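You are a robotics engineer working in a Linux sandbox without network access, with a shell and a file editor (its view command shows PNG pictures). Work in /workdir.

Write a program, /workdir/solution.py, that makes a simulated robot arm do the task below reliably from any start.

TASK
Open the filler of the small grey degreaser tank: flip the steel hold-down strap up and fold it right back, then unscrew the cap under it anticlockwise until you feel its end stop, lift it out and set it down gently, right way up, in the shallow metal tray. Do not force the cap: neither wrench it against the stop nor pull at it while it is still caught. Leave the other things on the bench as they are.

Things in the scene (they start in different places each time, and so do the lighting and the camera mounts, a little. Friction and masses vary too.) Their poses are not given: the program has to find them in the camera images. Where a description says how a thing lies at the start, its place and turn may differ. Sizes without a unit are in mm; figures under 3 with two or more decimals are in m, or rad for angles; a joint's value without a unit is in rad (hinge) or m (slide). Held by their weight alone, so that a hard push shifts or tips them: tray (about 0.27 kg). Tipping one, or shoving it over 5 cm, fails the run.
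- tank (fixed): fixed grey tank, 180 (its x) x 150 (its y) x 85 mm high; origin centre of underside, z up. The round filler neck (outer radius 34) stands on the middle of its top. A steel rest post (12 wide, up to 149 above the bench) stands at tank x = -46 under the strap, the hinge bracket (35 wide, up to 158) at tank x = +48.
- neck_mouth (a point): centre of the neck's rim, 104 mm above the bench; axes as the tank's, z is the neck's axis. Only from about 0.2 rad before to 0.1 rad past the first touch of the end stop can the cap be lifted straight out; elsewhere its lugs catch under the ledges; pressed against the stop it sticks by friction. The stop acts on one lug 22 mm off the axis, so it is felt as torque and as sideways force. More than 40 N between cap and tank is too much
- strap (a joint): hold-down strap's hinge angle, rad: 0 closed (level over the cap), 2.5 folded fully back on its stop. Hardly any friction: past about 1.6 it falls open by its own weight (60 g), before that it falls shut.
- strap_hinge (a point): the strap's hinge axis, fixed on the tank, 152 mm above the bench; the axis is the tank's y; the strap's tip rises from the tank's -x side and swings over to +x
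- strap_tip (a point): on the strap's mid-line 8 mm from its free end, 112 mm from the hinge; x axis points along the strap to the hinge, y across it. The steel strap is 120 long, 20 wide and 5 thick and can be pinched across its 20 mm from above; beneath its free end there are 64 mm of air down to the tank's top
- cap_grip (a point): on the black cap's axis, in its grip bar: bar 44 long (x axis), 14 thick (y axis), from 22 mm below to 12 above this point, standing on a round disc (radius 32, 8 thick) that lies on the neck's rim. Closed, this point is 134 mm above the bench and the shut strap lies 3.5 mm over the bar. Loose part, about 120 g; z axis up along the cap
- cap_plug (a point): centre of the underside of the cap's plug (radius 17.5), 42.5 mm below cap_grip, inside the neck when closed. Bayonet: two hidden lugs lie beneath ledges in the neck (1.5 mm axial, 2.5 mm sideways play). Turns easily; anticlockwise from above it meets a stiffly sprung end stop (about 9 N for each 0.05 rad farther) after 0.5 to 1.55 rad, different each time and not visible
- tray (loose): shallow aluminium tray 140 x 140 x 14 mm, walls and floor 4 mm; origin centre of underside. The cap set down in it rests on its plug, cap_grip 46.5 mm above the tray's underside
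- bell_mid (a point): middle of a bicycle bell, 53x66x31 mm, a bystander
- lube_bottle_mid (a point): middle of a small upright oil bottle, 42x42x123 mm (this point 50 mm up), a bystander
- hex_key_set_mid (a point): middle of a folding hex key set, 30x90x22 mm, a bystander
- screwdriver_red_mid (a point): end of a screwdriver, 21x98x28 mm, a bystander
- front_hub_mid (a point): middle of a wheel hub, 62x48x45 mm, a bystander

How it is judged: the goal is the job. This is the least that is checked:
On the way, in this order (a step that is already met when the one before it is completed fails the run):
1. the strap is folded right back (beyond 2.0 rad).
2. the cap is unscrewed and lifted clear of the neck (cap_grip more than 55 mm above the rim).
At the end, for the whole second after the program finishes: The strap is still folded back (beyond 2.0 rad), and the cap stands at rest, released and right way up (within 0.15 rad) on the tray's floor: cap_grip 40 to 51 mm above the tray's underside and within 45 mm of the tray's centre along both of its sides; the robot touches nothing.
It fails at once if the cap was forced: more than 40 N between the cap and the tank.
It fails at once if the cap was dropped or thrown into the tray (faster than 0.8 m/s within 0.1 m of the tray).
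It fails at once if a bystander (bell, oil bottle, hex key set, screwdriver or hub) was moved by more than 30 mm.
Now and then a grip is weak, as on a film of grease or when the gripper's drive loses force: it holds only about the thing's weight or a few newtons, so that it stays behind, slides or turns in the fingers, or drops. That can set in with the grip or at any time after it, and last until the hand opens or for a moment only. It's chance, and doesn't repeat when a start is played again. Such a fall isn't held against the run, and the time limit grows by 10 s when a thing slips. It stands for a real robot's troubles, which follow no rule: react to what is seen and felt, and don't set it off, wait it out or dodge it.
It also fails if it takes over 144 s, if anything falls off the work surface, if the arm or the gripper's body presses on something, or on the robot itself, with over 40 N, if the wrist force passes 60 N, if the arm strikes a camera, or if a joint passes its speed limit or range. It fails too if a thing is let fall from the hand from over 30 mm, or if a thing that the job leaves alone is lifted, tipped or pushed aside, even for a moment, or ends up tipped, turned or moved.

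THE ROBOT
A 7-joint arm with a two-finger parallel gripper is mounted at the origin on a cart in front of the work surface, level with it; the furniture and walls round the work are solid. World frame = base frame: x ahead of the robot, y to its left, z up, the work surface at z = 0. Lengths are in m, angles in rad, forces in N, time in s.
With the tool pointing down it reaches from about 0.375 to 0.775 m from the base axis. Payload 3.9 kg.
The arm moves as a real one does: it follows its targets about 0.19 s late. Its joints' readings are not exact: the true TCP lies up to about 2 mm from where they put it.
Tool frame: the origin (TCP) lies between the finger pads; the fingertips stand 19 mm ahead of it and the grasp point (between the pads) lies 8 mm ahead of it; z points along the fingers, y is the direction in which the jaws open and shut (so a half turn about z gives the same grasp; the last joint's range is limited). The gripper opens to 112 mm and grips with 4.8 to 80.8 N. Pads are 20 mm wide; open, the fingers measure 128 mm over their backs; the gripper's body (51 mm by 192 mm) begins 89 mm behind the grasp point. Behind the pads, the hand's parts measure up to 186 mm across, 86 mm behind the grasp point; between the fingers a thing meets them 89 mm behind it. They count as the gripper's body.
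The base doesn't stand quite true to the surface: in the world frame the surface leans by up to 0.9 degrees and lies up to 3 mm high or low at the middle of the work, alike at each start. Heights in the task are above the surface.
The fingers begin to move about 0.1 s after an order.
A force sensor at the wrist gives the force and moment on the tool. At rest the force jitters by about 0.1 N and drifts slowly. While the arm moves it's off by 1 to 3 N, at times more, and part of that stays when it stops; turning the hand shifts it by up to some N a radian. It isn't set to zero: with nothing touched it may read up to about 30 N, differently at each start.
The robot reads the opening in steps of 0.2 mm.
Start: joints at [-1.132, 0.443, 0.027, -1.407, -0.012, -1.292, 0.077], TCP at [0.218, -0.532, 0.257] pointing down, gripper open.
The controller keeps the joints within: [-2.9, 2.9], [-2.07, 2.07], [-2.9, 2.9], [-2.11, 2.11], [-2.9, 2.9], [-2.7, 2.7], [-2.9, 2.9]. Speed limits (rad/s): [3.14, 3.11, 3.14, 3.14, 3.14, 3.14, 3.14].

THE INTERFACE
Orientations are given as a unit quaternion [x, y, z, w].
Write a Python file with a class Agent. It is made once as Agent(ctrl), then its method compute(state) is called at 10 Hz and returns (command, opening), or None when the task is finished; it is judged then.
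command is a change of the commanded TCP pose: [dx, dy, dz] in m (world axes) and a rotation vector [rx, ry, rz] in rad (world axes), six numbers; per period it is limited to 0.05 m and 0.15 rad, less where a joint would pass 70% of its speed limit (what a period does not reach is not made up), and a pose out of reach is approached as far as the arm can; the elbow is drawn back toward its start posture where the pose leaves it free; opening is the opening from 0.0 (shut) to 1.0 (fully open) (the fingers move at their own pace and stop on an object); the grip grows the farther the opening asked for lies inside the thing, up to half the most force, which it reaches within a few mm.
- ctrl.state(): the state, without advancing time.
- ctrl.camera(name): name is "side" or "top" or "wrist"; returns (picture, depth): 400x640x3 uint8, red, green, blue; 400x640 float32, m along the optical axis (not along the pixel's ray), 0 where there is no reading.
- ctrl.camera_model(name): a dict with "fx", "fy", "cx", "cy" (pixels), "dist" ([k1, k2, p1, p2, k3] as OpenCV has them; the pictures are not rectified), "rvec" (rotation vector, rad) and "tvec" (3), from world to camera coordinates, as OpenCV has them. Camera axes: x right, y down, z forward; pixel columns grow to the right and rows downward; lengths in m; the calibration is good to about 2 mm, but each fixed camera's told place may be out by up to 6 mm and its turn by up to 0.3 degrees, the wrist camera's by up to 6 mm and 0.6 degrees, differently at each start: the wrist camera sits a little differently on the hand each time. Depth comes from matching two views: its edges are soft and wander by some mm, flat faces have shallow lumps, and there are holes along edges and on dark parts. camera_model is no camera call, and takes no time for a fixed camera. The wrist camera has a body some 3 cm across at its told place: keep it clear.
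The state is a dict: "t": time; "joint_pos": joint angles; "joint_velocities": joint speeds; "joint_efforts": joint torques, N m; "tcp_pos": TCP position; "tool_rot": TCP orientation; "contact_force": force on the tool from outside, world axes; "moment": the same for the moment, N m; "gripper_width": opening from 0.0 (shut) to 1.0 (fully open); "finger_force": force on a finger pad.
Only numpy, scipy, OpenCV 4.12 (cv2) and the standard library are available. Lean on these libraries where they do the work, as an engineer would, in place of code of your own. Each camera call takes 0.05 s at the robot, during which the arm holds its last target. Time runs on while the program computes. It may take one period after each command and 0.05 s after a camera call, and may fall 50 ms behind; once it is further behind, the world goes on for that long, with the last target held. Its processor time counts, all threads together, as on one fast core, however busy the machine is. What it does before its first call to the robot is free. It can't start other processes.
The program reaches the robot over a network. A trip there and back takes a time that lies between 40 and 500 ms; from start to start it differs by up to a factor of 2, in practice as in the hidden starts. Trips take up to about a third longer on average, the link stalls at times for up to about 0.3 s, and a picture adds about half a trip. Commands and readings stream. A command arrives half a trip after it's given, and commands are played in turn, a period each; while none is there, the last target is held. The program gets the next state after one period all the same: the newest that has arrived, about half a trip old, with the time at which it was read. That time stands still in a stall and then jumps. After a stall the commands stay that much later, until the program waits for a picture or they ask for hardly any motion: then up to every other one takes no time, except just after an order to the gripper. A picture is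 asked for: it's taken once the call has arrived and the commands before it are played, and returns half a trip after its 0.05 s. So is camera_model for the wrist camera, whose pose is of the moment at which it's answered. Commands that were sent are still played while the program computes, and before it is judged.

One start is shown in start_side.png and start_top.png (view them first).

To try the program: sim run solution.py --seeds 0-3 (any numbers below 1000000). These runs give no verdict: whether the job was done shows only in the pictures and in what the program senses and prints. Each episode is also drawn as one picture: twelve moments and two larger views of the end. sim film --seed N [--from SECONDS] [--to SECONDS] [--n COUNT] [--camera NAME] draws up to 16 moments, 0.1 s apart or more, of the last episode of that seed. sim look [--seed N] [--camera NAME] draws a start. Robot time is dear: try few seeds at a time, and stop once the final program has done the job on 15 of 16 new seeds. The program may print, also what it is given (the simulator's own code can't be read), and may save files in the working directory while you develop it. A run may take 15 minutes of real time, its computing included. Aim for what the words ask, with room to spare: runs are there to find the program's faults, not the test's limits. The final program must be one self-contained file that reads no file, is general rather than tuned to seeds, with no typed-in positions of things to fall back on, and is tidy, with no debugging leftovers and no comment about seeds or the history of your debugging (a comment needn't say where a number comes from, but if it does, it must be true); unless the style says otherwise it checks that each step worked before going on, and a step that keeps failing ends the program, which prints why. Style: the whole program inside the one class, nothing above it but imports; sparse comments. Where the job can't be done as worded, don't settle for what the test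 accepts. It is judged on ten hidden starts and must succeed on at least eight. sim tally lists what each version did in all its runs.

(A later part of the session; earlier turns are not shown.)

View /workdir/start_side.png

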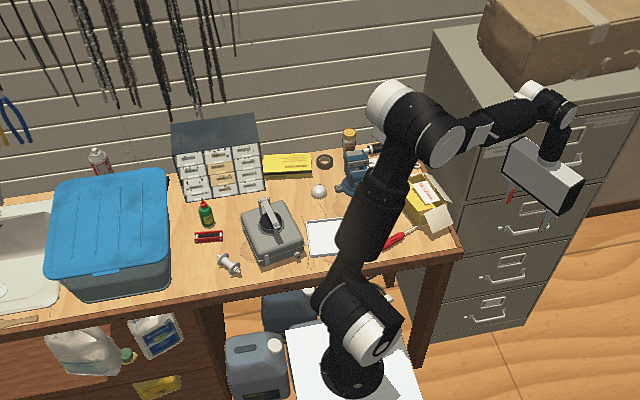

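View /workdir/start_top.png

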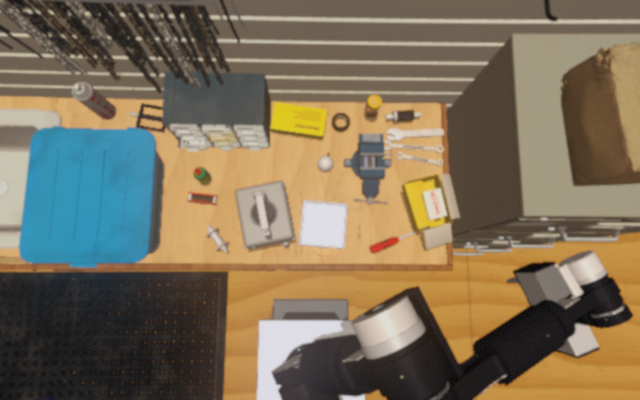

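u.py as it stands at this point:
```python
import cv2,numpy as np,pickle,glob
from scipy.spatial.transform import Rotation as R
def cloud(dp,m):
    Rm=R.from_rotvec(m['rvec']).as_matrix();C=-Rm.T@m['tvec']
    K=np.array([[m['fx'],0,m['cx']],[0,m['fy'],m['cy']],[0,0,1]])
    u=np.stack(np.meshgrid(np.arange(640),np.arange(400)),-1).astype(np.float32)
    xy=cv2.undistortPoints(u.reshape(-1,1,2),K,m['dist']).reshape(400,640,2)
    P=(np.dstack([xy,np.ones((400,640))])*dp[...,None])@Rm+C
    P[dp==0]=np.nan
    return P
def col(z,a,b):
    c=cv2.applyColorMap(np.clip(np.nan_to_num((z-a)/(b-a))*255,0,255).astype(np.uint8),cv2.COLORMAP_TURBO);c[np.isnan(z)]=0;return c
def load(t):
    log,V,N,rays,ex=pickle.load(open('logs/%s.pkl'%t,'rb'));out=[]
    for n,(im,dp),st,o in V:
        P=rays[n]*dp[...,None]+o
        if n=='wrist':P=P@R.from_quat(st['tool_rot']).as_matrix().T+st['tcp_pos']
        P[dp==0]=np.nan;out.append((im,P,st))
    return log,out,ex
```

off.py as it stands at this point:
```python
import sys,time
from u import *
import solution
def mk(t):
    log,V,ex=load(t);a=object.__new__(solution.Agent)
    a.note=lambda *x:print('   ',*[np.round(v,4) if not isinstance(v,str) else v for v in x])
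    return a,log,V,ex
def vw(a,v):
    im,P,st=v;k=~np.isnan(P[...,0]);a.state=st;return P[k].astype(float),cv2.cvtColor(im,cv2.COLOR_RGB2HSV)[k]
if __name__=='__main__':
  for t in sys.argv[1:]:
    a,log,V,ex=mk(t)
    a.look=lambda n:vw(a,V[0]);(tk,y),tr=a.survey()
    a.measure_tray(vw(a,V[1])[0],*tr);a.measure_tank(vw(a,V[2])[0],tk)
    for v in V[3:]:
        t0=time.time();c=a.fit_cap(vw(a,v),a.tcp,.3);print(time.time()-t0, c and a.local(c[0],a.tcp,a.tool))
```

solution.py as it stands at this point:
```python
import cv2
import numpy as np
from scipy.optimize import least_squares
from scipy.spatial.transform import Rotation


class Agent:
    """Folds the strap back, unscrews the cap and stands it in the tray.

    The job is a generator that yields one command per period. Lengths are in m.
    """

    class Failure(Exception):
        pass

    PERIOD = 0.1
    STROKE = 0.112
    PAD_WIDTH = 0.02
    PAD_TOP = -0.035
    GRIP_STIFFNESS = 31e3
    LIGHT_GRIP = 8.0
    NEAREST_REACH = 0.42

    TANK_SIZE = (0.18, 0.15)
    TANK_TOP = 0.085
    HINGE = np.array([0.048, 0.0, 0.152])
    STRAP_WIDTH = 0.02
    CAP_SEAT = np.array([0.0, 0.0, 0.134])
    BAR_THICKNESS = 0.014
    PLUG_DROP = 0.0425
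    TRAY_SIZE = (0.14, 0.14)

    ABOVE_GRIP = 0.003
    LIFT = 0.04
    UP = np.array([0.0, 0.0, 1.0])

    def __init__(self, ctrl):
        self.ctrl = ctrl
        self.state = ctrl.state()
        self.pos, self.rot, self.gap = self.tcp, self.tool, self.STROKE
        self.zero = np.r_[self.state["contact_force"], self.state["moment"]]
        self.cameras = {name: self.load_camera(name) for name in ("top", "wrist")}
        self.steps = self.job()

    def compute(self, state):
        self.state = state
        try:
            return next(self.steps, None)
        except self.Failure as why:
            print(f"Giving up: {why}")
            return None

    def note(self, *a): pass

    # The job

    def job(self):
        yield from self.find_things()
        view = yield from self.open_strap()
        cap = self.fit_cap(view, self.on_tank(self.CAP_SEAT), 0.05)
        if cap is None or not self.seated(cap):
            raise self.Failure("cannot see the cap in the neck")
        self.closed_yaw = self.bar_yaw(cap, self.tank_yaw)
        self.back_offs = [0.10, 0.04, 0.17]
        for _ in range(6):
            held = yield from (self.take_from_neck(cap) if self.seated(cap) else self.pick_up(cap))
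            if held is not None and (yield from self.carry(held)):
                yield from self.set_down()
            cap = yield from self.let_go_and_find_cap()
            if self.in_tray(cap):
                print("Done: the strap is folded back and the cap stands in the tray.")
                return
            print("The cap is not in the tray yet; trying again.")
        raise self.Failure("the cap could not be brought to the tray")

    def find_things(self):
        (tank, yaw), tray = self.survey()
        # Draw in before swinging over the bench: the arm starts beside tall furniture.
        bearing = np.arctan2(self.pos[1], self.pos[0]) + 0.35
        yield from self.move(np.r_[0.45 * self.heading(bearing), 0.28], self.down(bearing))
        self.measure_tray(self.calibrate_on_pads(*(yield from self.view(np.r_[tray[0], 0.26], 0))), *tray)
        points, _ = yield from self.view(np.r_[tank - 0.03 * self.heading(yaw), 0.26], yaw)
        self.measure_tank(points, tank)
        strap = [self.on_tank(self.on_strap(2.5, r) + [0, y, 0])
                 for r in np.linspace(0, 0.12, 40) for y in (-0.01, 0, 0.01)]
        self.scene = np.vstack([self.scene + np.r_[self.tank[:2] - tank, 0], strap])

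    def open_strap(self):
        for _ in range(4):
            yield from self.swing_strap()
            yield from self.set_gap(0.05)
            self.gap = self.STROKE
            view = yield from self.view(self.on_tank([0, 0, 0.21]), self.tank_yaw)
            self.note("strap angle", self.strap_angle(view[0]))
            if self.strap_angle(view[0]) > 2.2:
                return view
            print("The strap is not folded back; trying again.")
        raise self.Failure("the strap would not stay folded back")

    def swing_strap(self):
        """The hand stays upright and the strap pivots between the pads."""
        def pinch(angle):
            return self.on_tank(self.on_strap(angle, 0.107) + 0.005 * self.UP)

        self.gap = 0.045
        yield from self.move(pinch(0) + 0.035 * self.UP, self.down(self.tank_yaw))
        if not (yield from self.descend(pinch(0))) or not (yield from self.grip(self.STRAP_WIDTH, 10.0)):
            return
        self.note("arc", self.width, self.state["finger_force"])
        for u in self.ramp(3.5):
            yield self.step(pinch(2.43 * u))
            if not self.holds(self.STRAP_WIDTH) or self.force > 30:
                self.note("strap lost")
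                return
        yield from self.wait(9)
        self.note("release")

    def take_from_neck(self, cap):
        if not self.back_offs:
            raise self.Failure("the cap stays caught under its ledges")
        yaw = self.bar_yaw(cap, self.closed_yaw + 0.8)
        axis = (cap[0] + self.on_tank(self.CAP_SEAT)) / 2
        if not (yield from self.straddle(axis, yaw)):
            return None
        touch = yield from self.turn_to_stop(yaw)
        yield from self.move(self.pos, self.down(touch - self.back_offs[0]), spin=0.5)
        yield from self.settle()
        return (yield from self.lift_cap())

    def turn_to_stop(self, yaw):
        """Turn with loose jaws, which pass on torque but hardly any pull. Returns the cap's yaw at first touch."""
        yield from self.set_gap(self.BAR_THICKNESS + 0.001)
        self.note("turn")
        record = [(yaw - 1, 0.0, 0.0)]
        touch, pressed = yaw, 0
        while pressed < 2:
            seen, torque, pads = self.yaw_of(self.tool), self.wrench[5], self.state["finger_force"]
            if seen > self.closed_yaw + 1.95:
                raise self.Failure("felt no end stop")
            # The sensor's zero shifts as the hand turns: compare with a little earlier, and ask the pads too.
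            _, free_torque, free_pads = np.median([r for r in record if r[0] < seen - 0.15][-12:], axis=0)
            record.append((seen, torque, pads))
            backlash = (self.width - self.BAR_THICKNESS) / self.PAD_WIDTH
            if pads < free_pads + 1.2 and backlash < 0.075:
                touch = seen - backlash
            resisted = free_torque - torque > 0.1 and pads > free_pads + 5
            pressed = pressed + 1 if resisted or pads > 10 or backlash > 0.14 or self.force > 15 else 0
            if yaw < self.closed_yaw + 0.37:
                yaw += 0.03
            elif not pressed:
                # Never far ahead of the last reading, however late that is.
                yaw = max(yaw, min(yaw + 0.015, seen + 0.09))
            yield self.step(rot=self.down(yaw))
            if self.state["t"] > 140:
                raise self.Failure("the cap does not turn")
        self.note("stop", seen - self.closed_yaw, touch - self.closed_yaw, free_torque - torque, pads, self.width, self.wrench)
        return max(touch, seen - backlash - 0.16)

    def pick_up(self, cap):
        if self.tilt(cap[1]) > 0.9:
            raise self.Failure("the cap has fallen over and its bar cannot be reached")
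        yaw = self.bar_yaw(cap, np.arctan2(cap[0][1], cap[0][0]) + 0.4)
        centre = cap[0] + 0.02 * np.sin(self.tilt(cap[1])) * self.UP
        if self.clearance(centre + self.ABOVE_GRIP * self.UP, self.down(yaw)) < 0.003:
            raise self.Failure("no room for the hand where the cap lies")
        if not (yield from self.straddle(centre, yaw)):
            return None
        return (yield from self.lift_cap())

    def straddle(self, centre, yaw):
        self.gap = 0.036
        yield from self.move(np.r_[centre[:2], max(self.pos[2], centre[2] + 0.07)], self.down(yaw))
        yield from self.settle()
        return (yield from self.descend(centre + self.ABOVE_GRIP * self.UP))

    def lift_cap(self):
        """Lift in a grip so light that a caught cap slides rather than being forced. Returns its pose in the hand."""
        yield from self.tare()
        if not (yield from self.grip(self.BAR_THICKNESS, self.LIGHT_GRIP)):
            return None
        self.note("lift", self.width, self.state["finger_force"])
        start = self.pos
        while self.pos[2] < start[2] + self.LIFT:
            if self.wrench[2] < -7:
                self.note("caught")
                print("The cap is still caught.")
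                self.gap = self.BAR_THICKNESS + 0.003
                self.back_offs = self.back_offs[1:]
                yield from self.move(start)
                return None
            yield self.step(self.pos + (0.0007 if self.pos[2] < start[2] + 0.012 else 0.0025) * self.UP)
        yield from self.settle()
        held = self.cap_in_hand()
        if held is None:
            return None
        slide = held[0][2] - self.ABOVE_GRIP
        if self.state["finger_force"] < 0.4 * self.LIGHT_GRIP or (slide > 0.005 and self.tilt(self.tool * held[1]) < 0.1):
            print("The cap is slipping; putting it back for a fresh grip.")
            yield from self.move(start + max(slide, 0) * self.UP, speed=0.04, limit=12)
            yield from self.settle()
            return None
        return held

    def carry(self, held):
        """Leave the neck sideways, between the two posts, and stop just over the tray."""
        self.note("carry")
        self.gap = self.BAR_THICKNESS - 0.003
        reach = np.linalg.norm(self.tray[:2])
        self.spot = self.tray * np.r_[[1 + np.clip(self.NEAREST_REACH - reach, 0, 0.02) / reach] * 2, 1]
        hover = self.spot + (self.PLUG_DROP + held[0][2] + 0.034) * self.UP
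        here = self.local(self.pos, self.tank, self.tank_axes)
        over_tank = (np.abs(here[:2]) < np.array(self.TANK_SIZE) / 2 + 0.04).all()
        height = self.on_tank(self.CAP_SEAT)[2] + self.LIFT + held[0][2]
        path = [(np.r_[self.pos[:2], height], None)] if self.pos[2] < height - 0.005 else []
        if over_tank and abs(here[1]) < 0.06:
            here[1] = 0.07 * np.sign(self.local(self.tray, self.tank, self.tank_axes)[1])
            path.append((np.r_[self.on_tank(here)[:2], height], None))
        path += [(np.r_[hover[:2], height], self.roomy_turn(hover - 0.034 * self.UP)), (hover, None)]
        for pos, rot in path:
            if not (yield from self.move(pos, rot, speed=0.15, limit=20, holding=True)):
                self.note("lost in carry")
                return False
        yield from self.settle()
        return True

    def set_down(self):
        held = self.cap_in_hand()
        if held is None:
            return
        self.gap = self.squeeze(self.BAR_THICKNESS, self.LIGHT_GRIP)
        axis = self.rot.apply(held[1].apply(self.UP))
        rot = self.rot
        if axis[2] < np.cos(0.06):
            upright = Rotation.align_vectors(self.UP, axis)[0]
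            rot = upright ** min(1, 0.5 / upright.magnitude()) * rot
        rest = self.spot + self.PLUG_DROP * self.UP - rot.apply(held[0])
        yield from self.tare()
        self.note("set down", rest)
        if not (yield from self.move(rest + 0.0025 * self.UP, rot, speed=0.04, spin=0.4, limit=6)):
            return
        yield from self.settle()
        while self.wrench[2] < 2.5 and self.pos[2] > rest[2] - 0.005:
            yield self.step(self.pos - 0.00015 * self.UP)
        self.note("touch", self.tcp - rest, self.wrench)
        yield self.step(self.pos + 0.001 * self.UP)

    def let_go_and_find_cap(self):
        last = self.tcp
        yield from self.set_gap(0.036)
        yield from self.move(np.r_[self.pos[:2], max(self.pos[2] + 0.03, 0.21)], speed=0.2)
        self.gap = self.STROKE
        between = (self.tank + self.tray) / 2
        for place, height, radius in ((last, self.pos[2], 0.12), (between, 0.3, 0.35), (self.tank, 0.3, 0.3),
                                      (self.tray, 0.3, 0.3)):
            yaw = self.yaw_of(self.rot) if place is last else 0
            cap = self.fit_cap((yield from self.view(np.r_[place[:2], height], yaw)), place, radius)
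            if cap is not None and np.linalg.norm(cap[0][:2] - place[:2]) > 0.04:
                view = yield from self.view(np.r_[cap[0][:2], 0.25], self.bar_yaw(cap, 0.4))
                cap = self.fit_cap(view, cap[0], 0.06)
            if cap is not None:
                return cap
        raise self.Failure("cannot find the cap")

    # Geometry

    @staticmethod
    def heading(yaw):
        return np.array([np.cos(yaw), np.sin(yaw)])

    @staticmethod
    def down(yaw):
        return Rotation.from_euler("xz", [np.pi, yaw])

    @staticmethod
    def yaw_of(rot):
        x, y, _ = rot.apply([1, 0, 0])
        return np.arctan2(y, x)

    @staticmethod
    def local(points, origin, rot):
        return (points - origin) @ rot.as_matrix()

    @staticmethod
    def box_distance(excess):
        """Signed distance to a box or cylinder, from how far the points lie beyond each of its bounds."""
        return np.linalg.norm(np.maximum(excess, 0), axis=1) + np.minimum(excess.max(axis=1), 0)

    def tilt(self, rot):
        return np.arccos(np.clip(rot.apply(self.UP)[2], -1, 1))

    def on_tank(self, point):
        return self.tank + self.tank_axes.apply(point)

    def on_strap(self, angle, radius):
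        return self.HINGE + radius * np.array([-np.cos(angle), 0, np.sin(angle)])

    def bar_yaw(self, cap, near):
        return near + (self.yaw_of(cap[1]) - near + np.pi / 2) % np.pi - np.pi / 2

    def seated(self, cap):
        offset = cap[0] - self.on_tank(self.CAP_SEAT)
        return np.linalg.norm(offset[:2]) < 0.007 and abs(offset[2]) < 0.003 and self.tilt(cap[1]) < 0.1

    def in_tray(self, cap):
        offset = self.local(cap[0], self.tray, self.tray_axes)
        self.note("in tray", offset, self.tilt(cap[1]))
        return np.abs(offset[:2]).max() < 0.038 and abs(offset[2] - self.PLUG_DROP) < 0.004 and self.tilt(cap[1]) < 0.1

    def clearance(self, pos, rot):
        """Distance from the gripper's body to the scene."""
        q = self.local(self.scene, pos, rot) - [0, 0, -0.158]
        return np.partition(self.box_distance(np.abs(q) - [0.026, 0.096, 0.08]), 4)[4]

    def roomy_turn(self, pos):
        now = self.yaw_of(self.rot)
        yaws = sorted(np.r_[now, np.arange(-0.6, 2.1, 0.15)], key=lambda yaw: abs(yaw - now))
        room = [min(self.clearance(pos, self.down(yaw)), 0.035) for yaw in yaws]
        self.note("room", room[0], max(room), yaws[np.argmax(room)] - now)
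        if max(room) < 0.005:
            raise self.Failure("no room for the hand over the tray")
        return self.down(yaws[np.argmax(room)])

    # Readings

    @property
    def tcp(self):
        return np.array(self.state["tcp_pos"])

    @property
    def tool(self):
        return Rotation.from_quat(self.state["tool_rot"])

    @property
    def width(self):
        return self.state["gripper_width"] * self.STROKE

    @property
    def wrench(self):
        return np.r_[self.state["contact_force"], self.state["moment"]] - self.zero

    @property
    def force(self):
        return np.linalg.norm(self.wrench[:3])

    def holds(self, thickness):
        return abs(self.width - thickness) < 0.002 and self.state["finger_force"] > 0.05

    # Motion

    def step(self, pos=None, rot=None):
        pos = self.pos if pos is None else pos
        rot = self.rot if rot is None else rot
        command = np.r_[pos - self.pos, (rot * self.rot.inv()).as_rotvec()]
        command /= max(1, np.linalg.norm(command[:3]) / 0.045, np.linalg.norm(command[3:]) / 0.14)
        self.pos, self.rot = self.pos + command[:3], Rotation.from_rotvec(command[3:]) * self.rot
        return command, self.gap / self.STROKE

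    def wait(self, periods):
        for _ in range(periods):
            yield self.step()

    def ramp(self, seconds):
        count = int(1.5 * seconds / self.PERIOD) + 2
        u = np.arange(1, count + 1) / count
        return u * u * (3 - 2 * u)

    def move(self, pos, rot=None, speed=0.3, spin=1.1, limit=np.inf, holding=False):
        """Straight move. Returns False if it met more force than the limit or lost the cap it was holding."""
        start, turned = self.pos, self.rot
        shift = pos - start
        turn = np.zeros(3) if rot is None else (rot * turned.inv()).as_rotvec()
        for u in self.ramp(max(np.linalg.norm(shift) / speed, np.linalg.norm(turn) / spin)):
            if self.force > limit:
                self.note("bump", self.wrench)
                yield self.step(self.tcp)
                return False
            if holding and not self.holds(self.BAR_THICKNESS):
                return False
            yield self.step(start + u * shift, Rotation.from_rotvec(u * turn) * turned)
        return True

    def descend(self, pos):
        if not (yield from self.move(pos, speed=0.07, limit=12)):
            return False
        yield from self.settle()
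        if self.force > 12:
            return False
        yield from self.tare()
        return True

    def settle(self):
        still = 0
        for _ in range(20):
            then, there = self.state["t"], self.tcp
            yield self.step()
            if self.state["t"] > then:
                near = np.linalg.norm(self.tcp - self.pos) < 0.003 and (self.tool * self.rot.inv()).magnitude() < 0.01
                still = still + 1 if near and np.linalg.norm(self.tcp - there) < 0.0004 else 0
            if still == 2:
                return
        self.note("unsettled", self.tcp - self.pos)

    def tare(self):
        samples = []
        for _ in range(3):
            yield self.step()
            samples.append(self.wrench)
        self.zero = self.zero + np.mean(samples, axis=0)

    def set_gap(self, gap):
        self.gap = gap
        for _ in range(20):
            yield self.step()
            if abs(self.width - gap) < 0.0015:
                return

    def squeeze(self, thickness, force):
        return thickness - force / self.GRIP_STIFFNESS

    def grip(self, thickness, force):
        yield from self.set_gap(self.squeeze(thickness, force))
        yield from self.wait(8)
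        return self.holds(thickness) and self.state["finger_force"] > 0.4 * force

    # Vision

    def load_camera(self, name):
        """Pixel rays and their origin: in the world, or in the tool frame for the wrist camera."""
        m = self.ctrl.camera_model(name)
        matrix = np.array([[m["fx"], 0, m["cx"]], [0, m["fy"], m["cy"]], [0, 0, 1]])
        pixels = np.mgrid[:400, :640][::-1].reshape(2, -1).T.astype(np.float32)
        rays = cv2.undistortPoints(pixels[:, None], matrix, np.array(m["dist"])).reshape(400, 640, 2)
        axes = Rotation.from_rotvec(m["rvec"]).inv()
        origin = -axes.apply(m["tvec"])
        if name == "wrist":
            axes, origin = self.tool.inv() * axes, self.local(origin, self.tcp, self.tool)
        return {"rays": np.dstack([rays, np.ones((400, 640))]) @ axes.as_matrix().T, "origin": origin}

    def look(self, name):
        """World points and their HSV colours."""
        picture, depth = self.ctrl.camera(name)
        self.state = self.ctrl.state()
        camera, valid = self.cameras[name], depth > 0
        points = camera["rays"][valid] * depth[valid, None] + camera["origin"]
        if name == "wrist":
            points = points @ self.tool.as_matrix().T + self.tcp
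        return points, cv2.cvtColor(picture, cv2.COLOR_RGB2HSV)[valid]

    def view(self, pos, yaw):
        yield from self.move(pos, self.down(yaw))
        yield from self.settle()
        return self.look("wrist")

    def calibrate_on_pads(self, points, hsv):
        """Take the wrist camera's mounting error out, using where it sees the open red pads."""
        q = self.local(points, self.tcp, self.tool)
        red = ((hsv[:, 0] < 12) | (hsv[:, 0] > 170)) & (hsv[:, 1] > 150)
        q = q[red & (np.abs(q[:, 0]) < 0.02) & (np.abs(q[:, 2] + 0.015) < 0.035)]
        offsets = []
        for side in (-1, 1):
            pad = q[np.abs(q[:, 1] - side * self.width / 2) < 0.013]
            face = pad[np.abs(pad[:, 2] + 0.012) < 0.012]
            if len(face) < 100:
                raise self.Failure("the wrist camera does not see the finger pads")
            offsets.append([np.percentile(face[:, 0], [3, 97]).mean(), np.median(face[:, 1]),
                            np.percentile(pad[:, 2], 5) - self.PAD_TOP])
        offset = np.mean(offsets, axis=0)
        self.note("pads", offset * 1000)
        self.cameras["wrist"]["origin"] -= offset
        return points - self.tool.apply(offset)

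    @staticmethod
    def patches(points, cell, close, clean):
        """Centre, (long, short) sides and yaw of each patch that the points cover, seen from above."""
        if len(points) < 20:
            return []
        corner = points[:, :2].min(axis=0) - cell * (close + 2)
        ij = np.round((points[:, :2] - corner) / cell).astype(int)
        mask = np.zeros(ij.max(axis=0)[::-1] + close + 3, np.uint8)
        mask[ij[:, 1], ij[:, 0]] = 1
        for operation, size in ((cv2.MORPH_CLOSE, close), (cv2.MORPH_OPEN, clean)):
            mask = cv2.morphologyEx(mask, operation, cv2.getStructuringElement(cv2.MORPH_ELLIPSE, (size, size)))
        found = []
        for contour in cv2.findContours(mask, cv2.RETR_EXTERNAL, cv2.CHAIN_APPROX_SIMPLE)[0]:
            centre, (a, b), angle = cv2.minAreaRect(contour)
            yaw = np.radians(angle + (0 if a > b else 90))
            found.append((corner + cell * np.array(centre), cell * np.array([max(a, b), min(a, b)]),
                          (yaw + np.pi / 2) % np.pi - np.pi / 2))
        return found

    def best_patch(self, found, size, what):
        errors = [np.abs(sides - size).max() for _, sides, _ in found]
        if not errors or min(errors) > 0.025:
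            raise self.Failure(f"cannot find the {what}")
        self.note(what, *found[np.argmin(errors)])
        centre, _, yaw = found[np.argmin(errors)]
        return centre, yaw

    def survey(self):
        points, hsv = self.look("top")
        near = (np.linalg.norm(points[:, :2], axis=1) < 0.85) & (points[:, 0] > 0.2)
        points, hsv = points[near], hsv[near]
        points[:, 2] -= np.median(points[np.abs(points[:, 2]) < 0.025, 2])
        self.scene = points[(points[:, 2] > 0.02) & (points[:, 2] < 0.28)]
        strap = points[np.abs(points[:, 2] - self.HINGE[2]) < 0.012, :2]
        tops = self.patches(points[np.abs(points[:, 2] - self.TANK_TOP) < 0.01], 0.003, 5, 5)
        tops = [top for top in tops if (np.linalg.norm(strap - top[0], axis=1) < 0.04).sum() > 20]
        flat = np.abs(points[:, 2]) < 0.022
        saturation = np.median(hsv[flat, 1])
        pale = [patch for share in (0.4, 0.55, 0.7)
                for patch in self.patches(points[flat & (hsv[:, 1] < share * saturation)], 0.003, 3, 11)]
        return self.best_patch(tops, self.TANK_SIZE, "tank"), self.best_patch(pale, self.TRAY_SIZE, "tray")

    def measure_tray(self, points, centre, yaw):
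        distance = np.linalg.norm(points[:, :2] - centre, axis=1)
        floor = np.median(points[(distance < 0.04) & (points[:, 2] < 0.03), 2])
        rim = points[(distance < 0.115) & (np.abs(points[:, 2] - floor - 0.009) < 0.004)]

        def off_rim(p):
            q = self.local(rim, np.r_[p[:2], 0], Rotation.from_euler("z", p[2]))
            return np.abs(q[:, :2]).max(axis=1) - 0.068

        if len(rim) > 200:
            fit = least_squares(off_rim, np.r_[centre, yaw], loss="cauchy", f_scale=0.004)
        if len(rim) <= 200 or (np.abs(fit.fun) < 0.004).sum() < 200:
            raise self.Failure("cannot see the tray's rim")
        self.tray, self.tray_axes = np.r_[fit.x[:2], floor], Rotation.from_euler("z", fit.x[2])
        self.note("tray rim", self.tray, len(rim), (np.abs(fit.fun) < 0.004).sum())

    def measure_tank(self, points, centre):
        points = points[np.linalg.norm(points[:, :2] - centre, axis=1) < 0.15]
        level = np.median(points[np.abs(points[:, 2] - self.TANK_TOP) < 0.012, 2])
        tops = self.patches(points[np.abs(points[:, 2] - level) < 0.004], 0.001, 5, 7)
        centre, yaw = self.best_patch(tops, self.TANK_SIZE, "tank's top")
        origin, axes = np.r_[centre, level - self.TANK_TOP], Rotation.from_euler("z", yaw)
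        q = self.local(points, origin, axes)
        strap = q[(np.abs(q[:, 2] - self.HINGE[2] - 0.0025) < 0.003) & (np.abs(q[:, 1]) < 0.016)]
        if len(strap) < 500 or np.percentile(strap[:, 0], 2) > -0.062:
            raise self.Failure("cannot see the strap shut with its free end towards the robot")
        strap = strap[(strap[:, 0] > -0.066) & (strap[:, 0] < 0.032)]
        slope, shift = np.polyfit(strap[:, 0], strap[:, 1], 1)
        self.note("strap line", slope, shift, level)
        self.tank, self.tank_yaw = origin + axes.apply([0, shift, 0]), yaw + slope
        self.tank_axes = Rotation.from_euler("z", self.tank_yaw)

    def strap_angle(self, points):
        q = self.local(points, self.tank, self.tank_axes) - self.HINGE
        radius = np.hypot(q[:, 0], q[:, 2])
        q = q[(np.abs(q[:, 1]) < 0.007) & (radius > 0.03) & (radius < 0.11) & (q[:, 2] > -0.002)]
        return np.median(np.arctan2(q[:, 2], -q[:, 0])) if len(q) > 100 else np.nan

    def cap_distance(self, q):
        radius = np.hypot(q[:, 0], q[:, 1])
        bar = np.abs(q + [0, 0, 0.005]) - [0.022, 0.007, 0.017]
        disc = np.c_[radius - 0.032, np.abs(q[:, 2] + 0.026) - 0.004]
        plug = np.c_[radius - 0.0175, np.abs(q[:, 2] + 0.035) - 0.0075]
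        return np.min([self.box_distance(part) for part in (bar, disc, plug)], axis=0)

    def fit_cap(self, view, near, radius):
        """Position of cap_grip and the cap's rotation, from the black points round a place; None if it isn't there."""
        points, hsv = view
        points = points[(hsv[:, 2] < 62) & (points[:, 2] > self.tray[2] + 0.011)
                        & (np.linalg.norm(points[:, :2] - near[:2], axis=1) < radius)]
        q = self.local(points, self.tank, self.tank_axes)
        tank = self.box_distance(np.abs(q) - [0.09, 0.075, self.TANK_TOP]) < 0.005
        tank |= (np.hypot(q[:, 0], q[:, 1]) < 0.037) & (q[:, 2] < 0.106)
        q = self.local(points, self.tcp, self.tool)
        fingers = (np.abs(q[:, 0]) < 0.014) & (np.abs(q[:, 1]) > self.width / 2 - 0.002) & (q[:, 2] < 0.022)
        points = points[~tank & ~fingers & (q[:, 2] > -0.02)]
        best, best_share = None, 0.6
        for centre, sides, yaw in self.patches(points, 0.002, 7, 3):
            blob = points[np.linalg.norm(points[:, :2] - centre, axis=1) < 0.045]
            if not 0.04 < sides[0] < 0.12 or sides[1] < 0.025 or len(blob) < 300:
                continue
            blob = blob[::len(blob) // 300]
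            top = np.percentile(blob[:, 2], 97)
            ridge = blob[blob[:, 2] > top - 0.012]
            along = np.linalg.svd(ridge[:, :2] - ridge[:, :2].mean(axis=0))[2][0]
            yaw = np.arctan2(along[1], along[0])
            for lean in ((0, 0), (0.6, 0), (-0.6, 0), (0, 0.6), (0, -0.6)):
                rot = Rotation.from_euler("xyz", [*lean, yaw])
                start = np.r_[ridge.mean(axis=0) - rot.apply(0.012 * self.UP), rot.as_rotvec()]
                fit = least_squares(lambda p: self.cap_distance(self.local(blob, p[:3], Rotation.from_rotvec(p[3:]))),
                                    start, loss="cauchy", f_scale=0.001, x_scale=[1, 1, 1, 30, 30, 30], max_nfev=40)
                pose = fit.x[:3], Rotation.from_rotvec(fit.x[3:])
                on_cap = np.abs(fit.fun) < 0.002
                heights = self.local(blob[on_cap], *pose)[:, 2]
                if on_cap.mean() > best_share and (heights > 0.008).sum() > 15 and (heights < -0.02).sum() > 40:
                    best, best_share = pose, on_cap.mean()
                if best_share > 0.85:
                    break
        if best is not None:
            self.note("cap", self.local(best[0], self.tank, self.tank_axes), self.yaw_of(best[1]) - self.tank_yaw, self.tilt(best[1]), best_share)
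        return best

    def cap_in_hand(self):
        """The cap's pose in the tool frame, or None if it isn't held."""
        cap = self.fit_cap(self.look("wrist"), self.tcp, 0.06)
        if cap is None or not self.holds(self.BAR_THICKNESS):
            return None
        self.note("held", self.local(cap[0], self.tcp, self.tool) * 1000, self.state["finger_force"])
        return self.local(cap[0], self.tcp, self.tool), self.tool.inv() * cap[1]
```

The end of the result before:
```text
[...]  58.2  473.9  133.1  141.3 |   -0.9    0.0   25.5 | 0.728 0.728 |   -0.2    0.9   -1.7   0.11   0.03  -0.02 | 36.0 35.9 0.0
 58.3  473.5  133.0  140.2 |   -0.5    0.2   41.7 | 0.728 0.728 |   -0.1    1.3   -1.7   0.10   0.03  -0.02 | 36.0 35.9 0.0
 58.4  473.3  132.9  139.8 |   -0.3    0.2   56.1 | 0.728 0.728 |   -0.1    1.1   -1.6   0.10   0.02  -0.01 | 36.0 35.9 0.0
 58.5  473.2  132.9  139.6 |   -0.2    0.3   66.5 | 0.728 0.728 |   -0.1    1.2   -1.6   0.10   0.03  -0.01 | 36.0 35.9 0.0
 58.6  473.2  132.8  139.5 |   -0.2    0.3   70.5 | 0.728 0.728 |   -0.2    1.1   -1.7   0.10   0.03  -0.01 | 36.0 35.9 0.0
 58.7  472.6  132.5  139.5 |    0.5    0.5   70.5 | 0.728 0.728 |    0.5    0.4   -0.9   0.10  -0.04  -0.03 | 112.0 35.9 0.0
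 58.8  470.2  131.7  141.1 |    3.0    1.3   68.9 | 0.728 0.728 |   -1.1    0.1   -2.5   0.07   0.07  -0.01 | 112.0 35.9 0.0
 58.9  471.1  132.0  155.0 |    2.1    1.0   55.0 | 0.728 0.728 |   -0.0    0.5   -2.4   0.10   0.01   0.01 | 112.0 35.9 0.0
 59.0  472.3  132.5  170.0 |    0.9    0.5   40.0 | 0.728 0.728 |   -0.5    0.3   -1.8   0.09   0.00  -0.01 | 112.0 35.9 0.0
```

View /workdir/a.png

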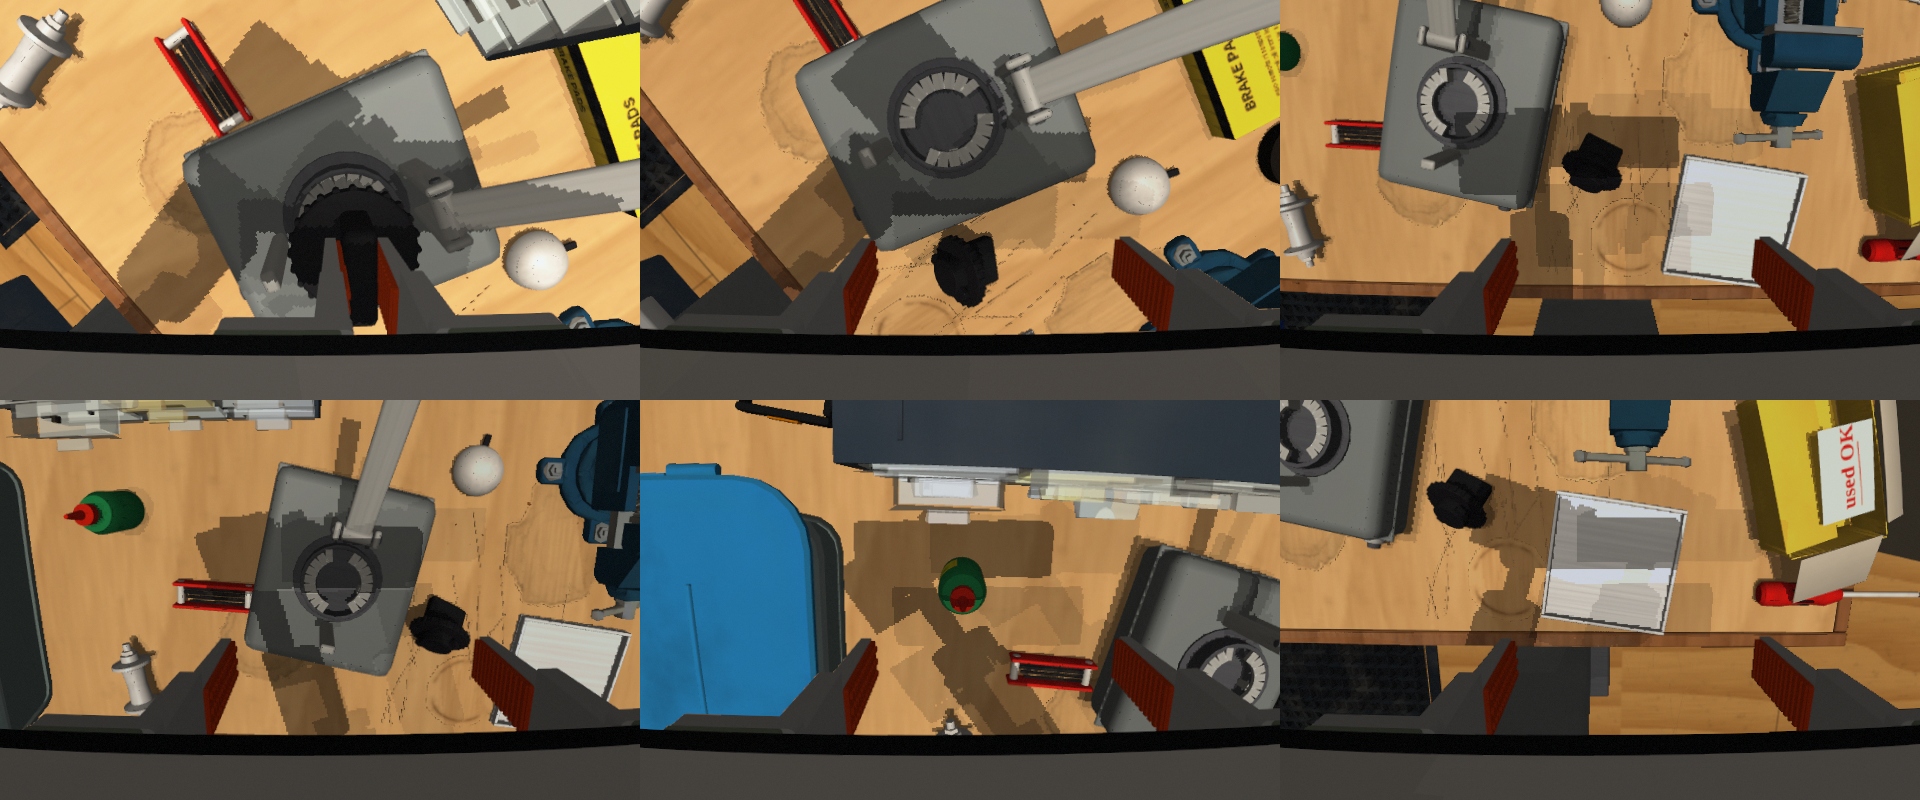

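```bash
cd /workdir; python3 - <<'E'
s=open('solution.py').read()
def rep(a,b):
    global s
    assert s.count(a)==1,(a,s.count(a)); s=s.replace(a,b)
def between(a,b,new):
    global s
    i=s.index(a);j=s.index(b,i);s=s[:i]+new+s[j:]
rep("from scipy.spatial.transform","from scipy.spatial import cKDTree\nfrom scipy.spatial.transform")
rep("    PLUG_DROP = 0.0425\n","    DISC_DIAMETER = 0.064\n    DISC_DROP = 0.026\n    PLUG_DROP = 0.0425\n")
between("            held = yield from (self.take_from","            cap = yield from self.let_go",
'''            if self.tilt(cap[1]) > 0.6:
                yield from self.stand_up(cap)
            else:
                held = yield from (self.take_from_neck(cap) if self.seated(cap) else self.pick_up(cap))
                if held is not None and (yield from self.carry(self.PLUG_DROP + held[0][2], self.BAR_THICKNESS)):
                    yield from self.set_down()
''')
between("        strap = [self.on_tank(self.on_strap(2.5","    def open_strap",
'''        scene = self.scene + np.r_[self.tank[:2] - tank, 0]
        on_top = (np.linalg.norm(scene[:, :2] - self.tank[:2], axis=1) < 0.085) & (scene[:, 2] > self.TANK_TOP + 0.006)
        self.fittings = cKDTree(self.on_tank(self.tank_fittings()))
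        self.scene = np.vstack([scene[~on_top], self.fittings.data])

''')
rep("not (yield from self.grip(self.STRAP_WIDTH, 10.0))","not (yield from self.grip_lightly(self.STRAP_WIDTH))")
rep('''        yield from self.settle()
        return (yield from self.lift_cap())
''','''        yield from self.settle()
        yield from self.set_gap(self.BAR_THICKNESS + 0.004)
        yield from self.tare()
        return (yield from self.lift_cap())
''')
between("    def pick_up(","    def lift_cap",
'''    def pick_up(self, cap):
        centre = cap[0] + 0.02 * np.sin(self.tilt(cap[1])) * self.UP
        if not (yield from self.straddle(centre + self.ABOVE_GRIP * self.UP, self.easy_yaw(self.yaw_of(cap[1])), 0.036)):
            return None
        return (yield from self.lift_cap())

    def straddle(self, pos, yaw, gap):
        if self.clearance(pos, self.down(yaw), gap) < 0.001:
            raise self.Failure("no room for the hand where the cap lies")
        self.gap = gap
        yield from self.move(np.r_[pos[:2], max(self.pos[2], pos[2] + 0.065)], self.down(yaw))
        yield from self.settle()
        return (yield from self.descend(pos))

''')
rep("self.straddle(axis, yaw))","self.straddle(axis + self.ABOVE_GRIP * self.UP, yaw, 0.036))")
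rep('''        yield from self.tare()
        if not (yield from self.grip(self.BAR_THICKNESS, self.LIGHT_GRIP)):''','''        if not (yield from self.grip_lightly(self.BAR_THICKNESS)):''')
rep('''            yield self.step(self.pos + (0.0007 if''','''            if self.state["finger_force"] < 0.7 * self.LIGHT_GRIP:
                self.gap = self.light_gap(self.BAR_THICKNESS)
            yield self.step(self.pos + (0.0007 if''')
rep('''        yield from self.settle()
        held = self.cap_in_hand()
        if held is None:
            return None
        slide''','''        yield from self.settle()
        held = self.cap_in_hand()
        if held is None:
            return None
        slide''')
between("    def carry(","    def set_down",
'''    def carry(self, hang, thickness):
        """Leave the tank sideways, between its two posts, and stop just over the tray. Hang: TCP to cap's underside."""
        self.note("carry")
        self.gap = thickness - 0.003
        rest = self.spot + hang * self.UP
        here = self.local(self.pos, self.tank, self.tank_axes)
        side = np.sign(self.local(self.tray, self.tank, self.tank_axes)[1])
        height = self.tank[2] + hang + (0.13 if here[1] * side > -0.01 else 0.25)
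        if here[1] * side > 0.12:
            height = max(self.pos[2], rest[2] + 0.05)
        path = [(np.r_[self.pos[:2], height], None)] if self.pos[2] < height - 0.005 else []
        if here[1] * side < 0.06:
            path.append((np.r_[self.on_tank([here[0], 0.125 * side, 0])[:2], height], None))
        path += [(np.r_[rest[:2], height], self.roomy_turn(rest)), (rest + 0.034 * self.UP, None)]
        for pos, rot in path:
            if not (yield from self.move(pos, rot, speed=0.17, limit=20, holding=thickness)):
                self.note("lost in carry")
                return False
        yield from self.settle()
        return self.holds(thickness)

''')
rep("self.gap = self.squeeze(self.BAR_THICKNESS, self.LIGHT_GRIP)","self.gap = self.light_gap(self.BAR_THICKNESS)")
between("        yield from self.tare()\n        self.note(\"set down\"","    def let_go_and",
'''        yield from self.touch_down(rest, rot)
        yield self.step(self.pos + 0.001 * self.UP)

    def touch_down(self, rest, rot=None, margin=0.0025):
        yield from self.tare()
        self.note("set down", rest)
        if not (yield from self.move(rest + margin * self.UP, rot, speed=0.04, spin=0.4, limit=6)):
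            return
        yield from self.settle()
        while self.wrench[2] < 2.5 and self.pos[2] > rest[2] - 2 * margin:
            yield self.step(self.pos - 0.00015 * self.UP)
        self.note("touch", self.tcp - rest, self.wrench)

    def stand_up(self, cap):
        """Pinch a toppled cap by its rim and roll it upright on the tray's floor, pivoting between the pads."""
        print("The cap has toppled; standing it up.")
        axis, tilt = cap[1].apply(self.UP), self.tilt(cap[1])
        above = 0.011
        pinch = cap[0] - self.DISC_DROP * axis + above * self.UP
        if not (yield from self.straddle(pinch, self.easy_yaw(np.arctan2(axis[1], axis[0])), 0.078)):
            return
        lean = self.rot.inv().apply(np.r_[axis[:2], 0] / np.linalg.norm(axis[:2]))
        self.gap = self.DISC_DIAMETER - 0.004
        yield from self.wait(12)
        thickness = self.width
        self.note("rim", thickness, self.state["finger_force"])
        if not self.holds(self.DISC_DIAMETER):
            return
        # Height of the disc's centre while the cap rolls on the disc's two edges and then on the plug's.
        tilts = np.linspace(tilt, 0.15, 70)
        heights = np.max([r * np.sin(tilts) - z * np.cos(tilts)
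                          for r, z in ((0.032, 0.004), (0.032, -0.004), (0.0175, -0.0165))], axis=0)
        if not (yield from self.carry(heights[0] + above + 0.004, thickness)):
            return
        lean = self.rot.apply(lean)
        rolled = np.cumsum(heights) * (tilts[0] - tilts[1])
        rest = self.tray + 0.4 * rolled[-1] * lean + (heights[0] + above) * self.UP
        yield from self.move(np.r_[rest[:2], self.pos[2]], speed=0.1)
        self.gap = self.light_gap(thickness) - 0.0001
        yield from self.touch_down(rest, margin=0.004)
        yield from self.grip_lightly(thickness)
        self.note("roll", self.state["finger_force"])
        start, press = self.pos, 0.0
        for height, distance in zip(heights, rolled):
            press = np.clip(press + np.clip(7 - self.wrench[2], -4, 4) * 3e-5, -0.004, 0.004)
            if self.force > 30 or not self.holds(thickness):
                return
            yield self.step(start - distance * lean + (height - heights[0] - press) * self.UP)
        yield from self.wait(6)

''')
rep("        yield from self.set_gap(0.036)\n        yield from self.move(np.r_[self.pos[:2], max(","        yield from self.set_gap(max(0.036, self.width + 0.012))\n        yield from self.move(np.r_[self.pos[:2], max(")
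rep("((last, self.pos[2], 0.12), (between, 0.3, 0.35), (self.tank, 0.3, 0.3),\n                                      (self.tray, 0.3, 0.3))",
    "((last, self.pos[2], 0.15), (between, 0.3, 0.25), (self.tank, 0.3, 0.25),\n                                      (self.tray, 0.3, 0.25))")
rep('''            if cap is not None and np.linalg.norm(cap[0][:2] - place[:2]) > 0.04:
                view = yield from self.view(np.r_[cap[0][:2], 0.25], self.bar_yaw(cap, 0.4))
''','''            if cap is not None and (np.linalg.norm(cap[0][:2] - place[:2]) > 0.04 or height > 0.25):
                view = yield from self.view(np.r_[cap[0][:2], 0.22], self.yaw_of(self.rot))
''')
rep('''    def seated(''','''    @staticmethod
    def easy_yaw(yaw):
        """Of the two hand yaws that give the same grasp, the one nearer the middle of the last joint's range."""
        return (yaw - 0.3 + np.pi / 2) % np.pi - np.pi / 2 + 0.3

    def tank_fittings(self):
        """Points on the neck, the rest post, the hinge bracket and the folded strap, in the tank's frame."""
        neck = [[*r * self.heading(a), z] for a in np.linspace(0, 2 * np.pi, 50)
                for r, z in ((0.034, 0.09), (0.034, 0.096), (0.032, 0.102), (0.026, 0.1))]
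        post = np.mgrid[-0.049:-0.043:2j, -0.006:0.006:4j, 0.085:0.149:16j].reshape(3, -1).T
        bracket = np.mgrid[0.042:0.054:3j, -0.0175:0.0175:9j, 0.085:0.158:18j].reshape(3, -1).T
        strap = [self.on_strap(2.5, r) + [0, y, 0] for r in np.linspace(0, 0.12, 30) for y in np.linspace(-0.01, 0.01, 5)]
        return np.vstack([neck, post, bracket, strap])

    def seated(''')
between("    def clearance(","    def roomy_turn",
'''    def clearance(self, pos, rot, gap):
        """Distance from the gripper's body and fingers to the scene, ignoring a few stray points."""
        q = self.local(self.scene, pos, rot)
        q[:, 1] = np.abs(q[:, 1])
        body = self.box_distance(np.abs(q - [0, 0, -0.158]) - [0.026, 0.096, 0.08])
        fingers = self.box_distance(np.abs(q - [0, gap / 2 + 0.005, -0.031]) - [0.01, 0.005, 0.05])
        return np.partition(np.minimum(body, fingers), 4)[4]

''')
rep("self.clearance(pos, self.down(yaw)), 0.035)","self.clearance(pos, self.down(yaw), self.width), 0.035)")
rep("limit=np.inf, holding=False):","limit=np.inf, holding=None):")
rep("not self.holds(self.BAR_THICKNESS):\n                return False","not self.holds(holding):\n                return False")
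between("    def squeeze(","    # Vision",
'''    def light_gap(self, thickness):
        return thickness - self.LIGHT_GRIP / self.GRIP_STIFFNESS

    def grip_lightly(self, thickness):
        yield from self.set_gap(self.light_gap(thickness))
        yield from self.wait(8)
        for _ in range(3):
            excess = self.state["finger_force"] - 1.4 * self.LIGHT_GRIP
            if excess < 1:
                break
            self.gap += excess / self.GRIP_STIFFNESS
            yield from self.wait(9)
        return self.holds(thickness) and self.state["finger_force"] > 0.4 * self.LIGHT_GRIP

''')
rep('''        self.note("tray rim"''','''        reach = np.linalg.norm(self.tray[:2])
        self.spot = self.tray + np.r_[self.tray[:2] / reach, 0] * np.clip(self.NEAREST_REACH - reach, 0, 0.02)
        self.note("tray rim"''')
between("    def cap_distance(","    def cap_in_hand",
'''    def cap_distances(self, points, pose):
        """Signed distances to the cap's bar, disc and plug. Pose: cap_grip's position and a rotation vector."""
        q = self.local(points, pose[:3], Rotation.from_rotvec(pose[3:]))
        radius = np.hypot(q[:, 0], q[:, 1])
        bar = np.abs(q + [0, 0, 0.005]) - [0.022, 0.007, 0.017]
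        disc = np.c_[radius - 0.032, np.abs(q[:, 2] + self.DISC_DROP) - 0.004]
        plug = np.c_[radius - 0.0175, np.abs(q[:, 2] + 0.035) - 0.0075]
        return np.array([self.box_distance(part) for part in (bar, disc, plug)])

    def black_blobs(self, view, near, radius):
        """Cap-sized clusters of black points that belong to neither the bench, the tank nor the hand."""
        points, hsv = view
        value = hsv[:, 2].astype(float)
        black = (value < 0.33 * np.percentile(value, 85)) & (value * hsv[:, 1] / 255 < 16)
        points = points[black & (points[:, 2] > self.tray[2] + 0.011)
                        & (np.linalg.norm(points[:, :2] - near[:2], axis=1) < radius)]
        q = self.local(points, self.tank, self.tank_axes)
        tank = self.box_distance(np.abs(q) - [0.09, 0.075, self.TANK_TOP]) < 0.005
        tank |= self.fittings.query(points, distance_upper_bound=0.006)[0] < 0.006
        q = self.local(points, self.tcp, self.tool)
        fingers = (np.abs(q[:, 0]) < 0.014) & (np.abs(q[:, 1]) > self.width / 2 - 0.002) & (q[:, 2] < 0.022)
        points = points[~tank & ~fingers & (q[:, 2] > -0.02)]
        for centre, sides, _ in self.patches(points, 0.002, 7, 3):
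            blob = points[np.linalg.norm(points[:, :2] - centre, axis=1) < 0.045]
            if 0.04 < sides[0] < 0.12 and sides[1] > 0.025 and len(blob) >= 300:
                yield blob[::len(blob) // 300]

    def cap_guesses(self, blob):
        """Poses to start the fit from: upright along the blob's ridge first, then the likeliest leaning ones."""
        ridge = blob[blob[:, 2] > np.percentile(blob[:, 2], 97) - 0.012]
        along = np.linalg.svd(ridge[:, :2] - ridge[:, :2].mean(axis=0))[2][0]
        yield np.r_[ridge.mean(axis=0) - 0.012 * self.UP, 0, 0, np.arctan2(along[1], along[0])]
        angles = np.mgrid[0:5.76:12j, 0.35:2.3:5j, 0:2.36:4j].reshape(3, -1).T
        middle = blob.mean(axis=0) - 0.011 * self.UP
        poses = [np.r_[middle + rot.apply(0.021 * self.UP), rot.as_rotvec()] for rot in Rotation.from_euler("ZYZ", angles)]
        yield from sorted(poses, key=lambda p: np.abs(self.cap_distances(blob, p).min(axis=0)).mean())[:16]

    def fit_cap(self, view, near, radius):
        """Position of cap_grip and the cap's rotation; None if it isn't seen within the radius."""
        best, best_share = None, 0.65
        for blob in self.black_blobs(view, near, radius):
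            for guess in self.cap_guesses(blob):
                fit = least_squares(lambda p: self.cap_distances(blob, p).min(axis=0), guess, loss="cauchy",
                                    f_scale=0.0015, x_scale=[1, 1, 1, 30, 30, 30], max_nfev=30)
                bar, disc, plug = (np.abs(self.cap_distances(blob, fit.x)) < 0.002).mean(axis=1)
                share = (np.abs(fit.fun) < 0.002).mean()
                if share > best_share and disc > 0.15 and bar + plug > 0.15:
                    best, best_share = (fit.x[:3], Rotation.from_rotvec(fit.x[3:])), share
                if best_share > 0.85 and self.tilt(best[1]) < 0.2:
                    break
        if best is not None:
            self.note("cap", self.local(best[0], self.tank, self.tank_axes), self.yaw_of(best[1]) - self.tank_yaw, self.tilt(best[1]), best[1].apply(self.UP), best_share)
        return best

''')
open('solution.py','w').write(s)
E
cat > off.py <<'E'
import sys,time
from u import *
import solution
from scipy.spatial import cKDTree
def mk(t):
    log,V,ex=load(t);a=object.__new__(solution.Agent)
    a.note=lambda *x:print('   ',*[np.round(v,4) if not isinstance(v,str) else v for v in x]) if x[0]=='cap' else 0
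    return a,log,V,ex
def vw(a,v):
    im,P,st=v;k=~np.isnan(P[...,0]);a.state=st;return P[k].astype(float),cv2.cvtColor(im,cv2.COLOR_RGB2HSV)[k]
if __name__=='__main__':
  for t in sys.argv[1:]:
    a,log,V,ex=mk(t);print(t)
    a.look=lambda n:vw(a,V[0]);(tk,y),tr=a.survey()
    a.measure_tray(vw(a,V[1])[0],*tr);a.measure_tank(vw(a,V[2])[0],tk);a.fittings=cKDTree(a.on_tank(a.tank_fittings()))
    for v in V[3:]:
        t0=time.time();w=vw(a,v);c=a.fit_cap(w,a.tcp,.25);dt=time.time()-t0
        if c:
            k=abs(a.cap_distances(w[0],np.r_[c[0],c[1].as_rotvec()]).min(0))<.001;h=w[1][k].astype(float)
            print('      t %.2f'%dt,'V',np.percentile(h[:,2],[50,80]),'chroma',np.percentile(h[:,2]*h[:,1]/255,[50,80]).round(),'thr',.33*np.percentile(w[1][:,2],85))
        else: print('   none %.2f'%dt)
E
OMP_NUM_THREADS=1 python3 off.py 29477 32205 35411 69092 50568 35363 64028
```

```text
29477
    cap [-0.001  -0.0004  0.1344] 3.2053 0.0034 [-0.001   0.0032  1.    ] 0.9802
      t 0.05 V [14. 21.] chroma [2. 3.] thr 68.97
    cap [-0.0007 -0.0009  0.1743] -1.9754 0.0184 [0.0032 0.0181 0.9998] 0.9421
      t 0.05 V [17. 26.] chroma [2. 3.] thr 78.54
    cap [-0.0232 -0.136   0.0141] 1.3431 2.1828 [ 0.7315 -0.3672 -0.5745] 0.9387
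      t 0.42 V [19. 22.] chroma [2. 3.] thr 69.63000000000001
    cap [-0.0252 -0.1357  0.013 ] 1.3157 2.2068 [ 0.7174 -0.364  -0.594 ] 0.9046
      t 0.43 V [12. 17.] chroma [2. 3.] thr 65.01
    cap [-0.0246 -0.1358  0.014 ] 1.3302 2.1951 [ 0.7226 -0.369  -0.5845] 0.9306
      t 0.47 V [16. 20.] chroma [2. 3.] thr 63.03
    cap [0.1141 0.3113 0.2208] 2.2841 1.5433 [0.8818 0.4708 0.0275] 0.7957
      t 0.50 V [63. 64.] chroma [15. 16.] thr 62.040000000000006
    cap [-0.0257 -0.1355  0.0123] 1.3284 2.2081 [ 0.7187 -0.3597 -0.5951] 0.9485
      t 0.37 V [18. 21.] chroma [2. 3.] thr 65.67
32205
    cap [-0.0006  0.0005  0.1343] -3.1372 0.0149 [-0.0077  0.0128  0.9999] 0.9904
      t 0.05 V [15. 18.] chroma [2. 3.] thr 69.63000000000001
    cap [-0.0005 -0.0016  0.1744] -2.4237 0.0088 [-0.0028  0.0083  1.    ] 0.9406
      t 0.05 V [17. 19.] chroma [2. 3.] thr 74.91
    cap [-0.0499 -0.1253  0.0434] -1.1717 0.0189 [-0.0148  0.0118  0.9998] 0.9599
      t 0.04 V [22. 25.] chroma [3. 4.] thr 66.0
    cap [-0.0513 -0.1237  0.0841] 1.9591 0.0087 [-0.0025  0.0083  1.    ] 0.9615
      t 0.05 V [17. 23.] chroma [2. 4.] thr 73.59
    cap [-0.0943 -0.2265  0.0823] 2.0023 0.0087 [-3.0e-04  8.7e-03  1.0e+00] 0.9515
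      t 0.05 V [14. 18.] chroma [2. 4.] thr 64.68
    cap [-0.0954 -0.2289  0.0474] 1.9894 0.003 [-3.e-03  5.e-04  1.e+00] 0.9842
      t 0.04 V [20. 36.] chroma [3. 6.] thr 64.02
35411
   none 0.04
    cap [-0.0016 -0.0005  0.1339] 3.0812 0.0038 [-0.0038  0.      1.    ] 0.9709
      t 0.06 V [25. 29.] chroma [2. 3.] thr 56.43
    cap [-0.0011 -0.0009  0.134 ] -2.3016 0.0025 [0.0016 0.0019 1.    ] 0.9868
      t 0.06 V [20. 31.] chroma [2. 3.] thr 58.74
    cap [-0.0005 -0.0026  0.1742] -2.0178 0.0116 [ 0.0011 -0.0116  0.9999] 0.9446
      t 0.07 V [18. 33.] chroma [2. 3.] thr 65.67
    cap [-0.0077 -0.302   0.0831] -2.0159 0.0179 [-2.000e-04 -1.790e-02  9.998e-01] 0.9702
      t 0.08 V [13. 26.] chroma [2. 3.] thr 55.77
    cap [-0.0084 -0.3003  0.0477] -1.994 0.0038 [0.001  0.0036 1.    ] 0.9846
      t 0.04 V [22. 37.] chroma [2. 3.] thr 58.410000000000004
69092
    cap [-0.0011 -0.0004  0.1341] 3.1123 0.0084 [-0.0046  0.007   1.    ] 0.9767
      t 0.05 V [31. 40.] chroma [3. 4.] thr 73.92
    cap [-0.     -0.0011  0.174 ] -1.9425 0.0091 [0.0082 0.004  1.    ] 0.9272
      t 0.05 V [28. 43.] chroma [3. 4.] thr 75.24000000000001
    cap [ 0.0661 -0.3101  0.0828] -1.9292 0.0036 [0.0021 0.0029 1.    ] 0.9767
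      t 0.08 V [33. 38.] chroma [2. 4.] thr 68.64
    cap [ 0.0667 -0.3103  0.0481] -1.9486 0.0115 [0.0077 0.0085 0.9999] 0.9656
      t 0.04 V [44. 52.] chroma [3. 5.] thr 66.99000000000001
50568
    cap [-1.900e-03 -1.000e-04  1.343e-01] 3.044 0.0122 [-0.0043  0.0114  0.9999] 0.9544
      t 0.04 V [18. 35.] chroma [2. 3.] thr 65.67
   none 0.03
    cap [ 0.0575 -0.203   0.082 ] 3.4527 0.0066 [-0.0058  0.0032  1.    ] 0.9444
      t 0.05 V [13. 17.] chroma [2. 3.] thr 64.68
    cap [ 0.0602 -0.2028  0.0477] -2.7746 0.0083 [-0.0019  0.008   1.    ] 0.9845
      t 0.08 V [29. 35.] chroma [2. 3.] thr 63.690000000000005
35363
    cap [-0.0016 -0.0004  0.1344] 3.0517 0.0076 [-0.0058  0.0049  1.    ] 0.9679
      t 0.05 V [20. 23.] chroma [2. 3.] thr 73.92
    cap [-0.0016 -0.0019  0.1746] -2.0384 0.0074 [0.006  0.0043 1.    ] 0.9739
      t 0.04 V [26. 28.] chroma [2. 3.] thr 81.51
    cap [ 0.0391 -0.2425  0.0825] -2.033 0.0053 [0.0035 0.004  1.    ] 0.9706
      t 0.04 V [20. 22.] chroma [2. 3.] thr 74.25
    cap [ 0.0399 -0.2426  0.0484] -1.9888 0.0103 [-0.0018  0.0101  0.9999] 0.9845
      t 0.04 V [18. 20.] chroma [2. 3.] thr 67.32000000000001
64028
    cap [-0.0017 -0.0002  0.134 ] 3.0665 0.0104 [-0.0083  0.0063  0.9999] 0.9676
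      t 0.04 V [26. 38.] chroma [3. 4.] thr 77.55
    cap [-0.0017 -0.0024  0.1739] -2.4486 0.0082 [-0.0031 -0.0076  1.    ] 0.9575
      t 0.05 V [27. 38.] chroma [2. 4.] thr 81.51
    cap [ 0.0421 -0.2167  0.0825] -2.5078 0.0058 [-0.0055 -0.002   1.    ] 0.9455
      t 0.09 V [22. 27.] chroma [2. 4.] thr 76.23
    cap [ 0.0448 -0.2167  0.0479] -2.3799 0.0134 [-0.0052  0.0124  0.9999] 0.9686
      t 0.05 V [62. 68.] chroma [ 8. 10.] thr 73.59
```

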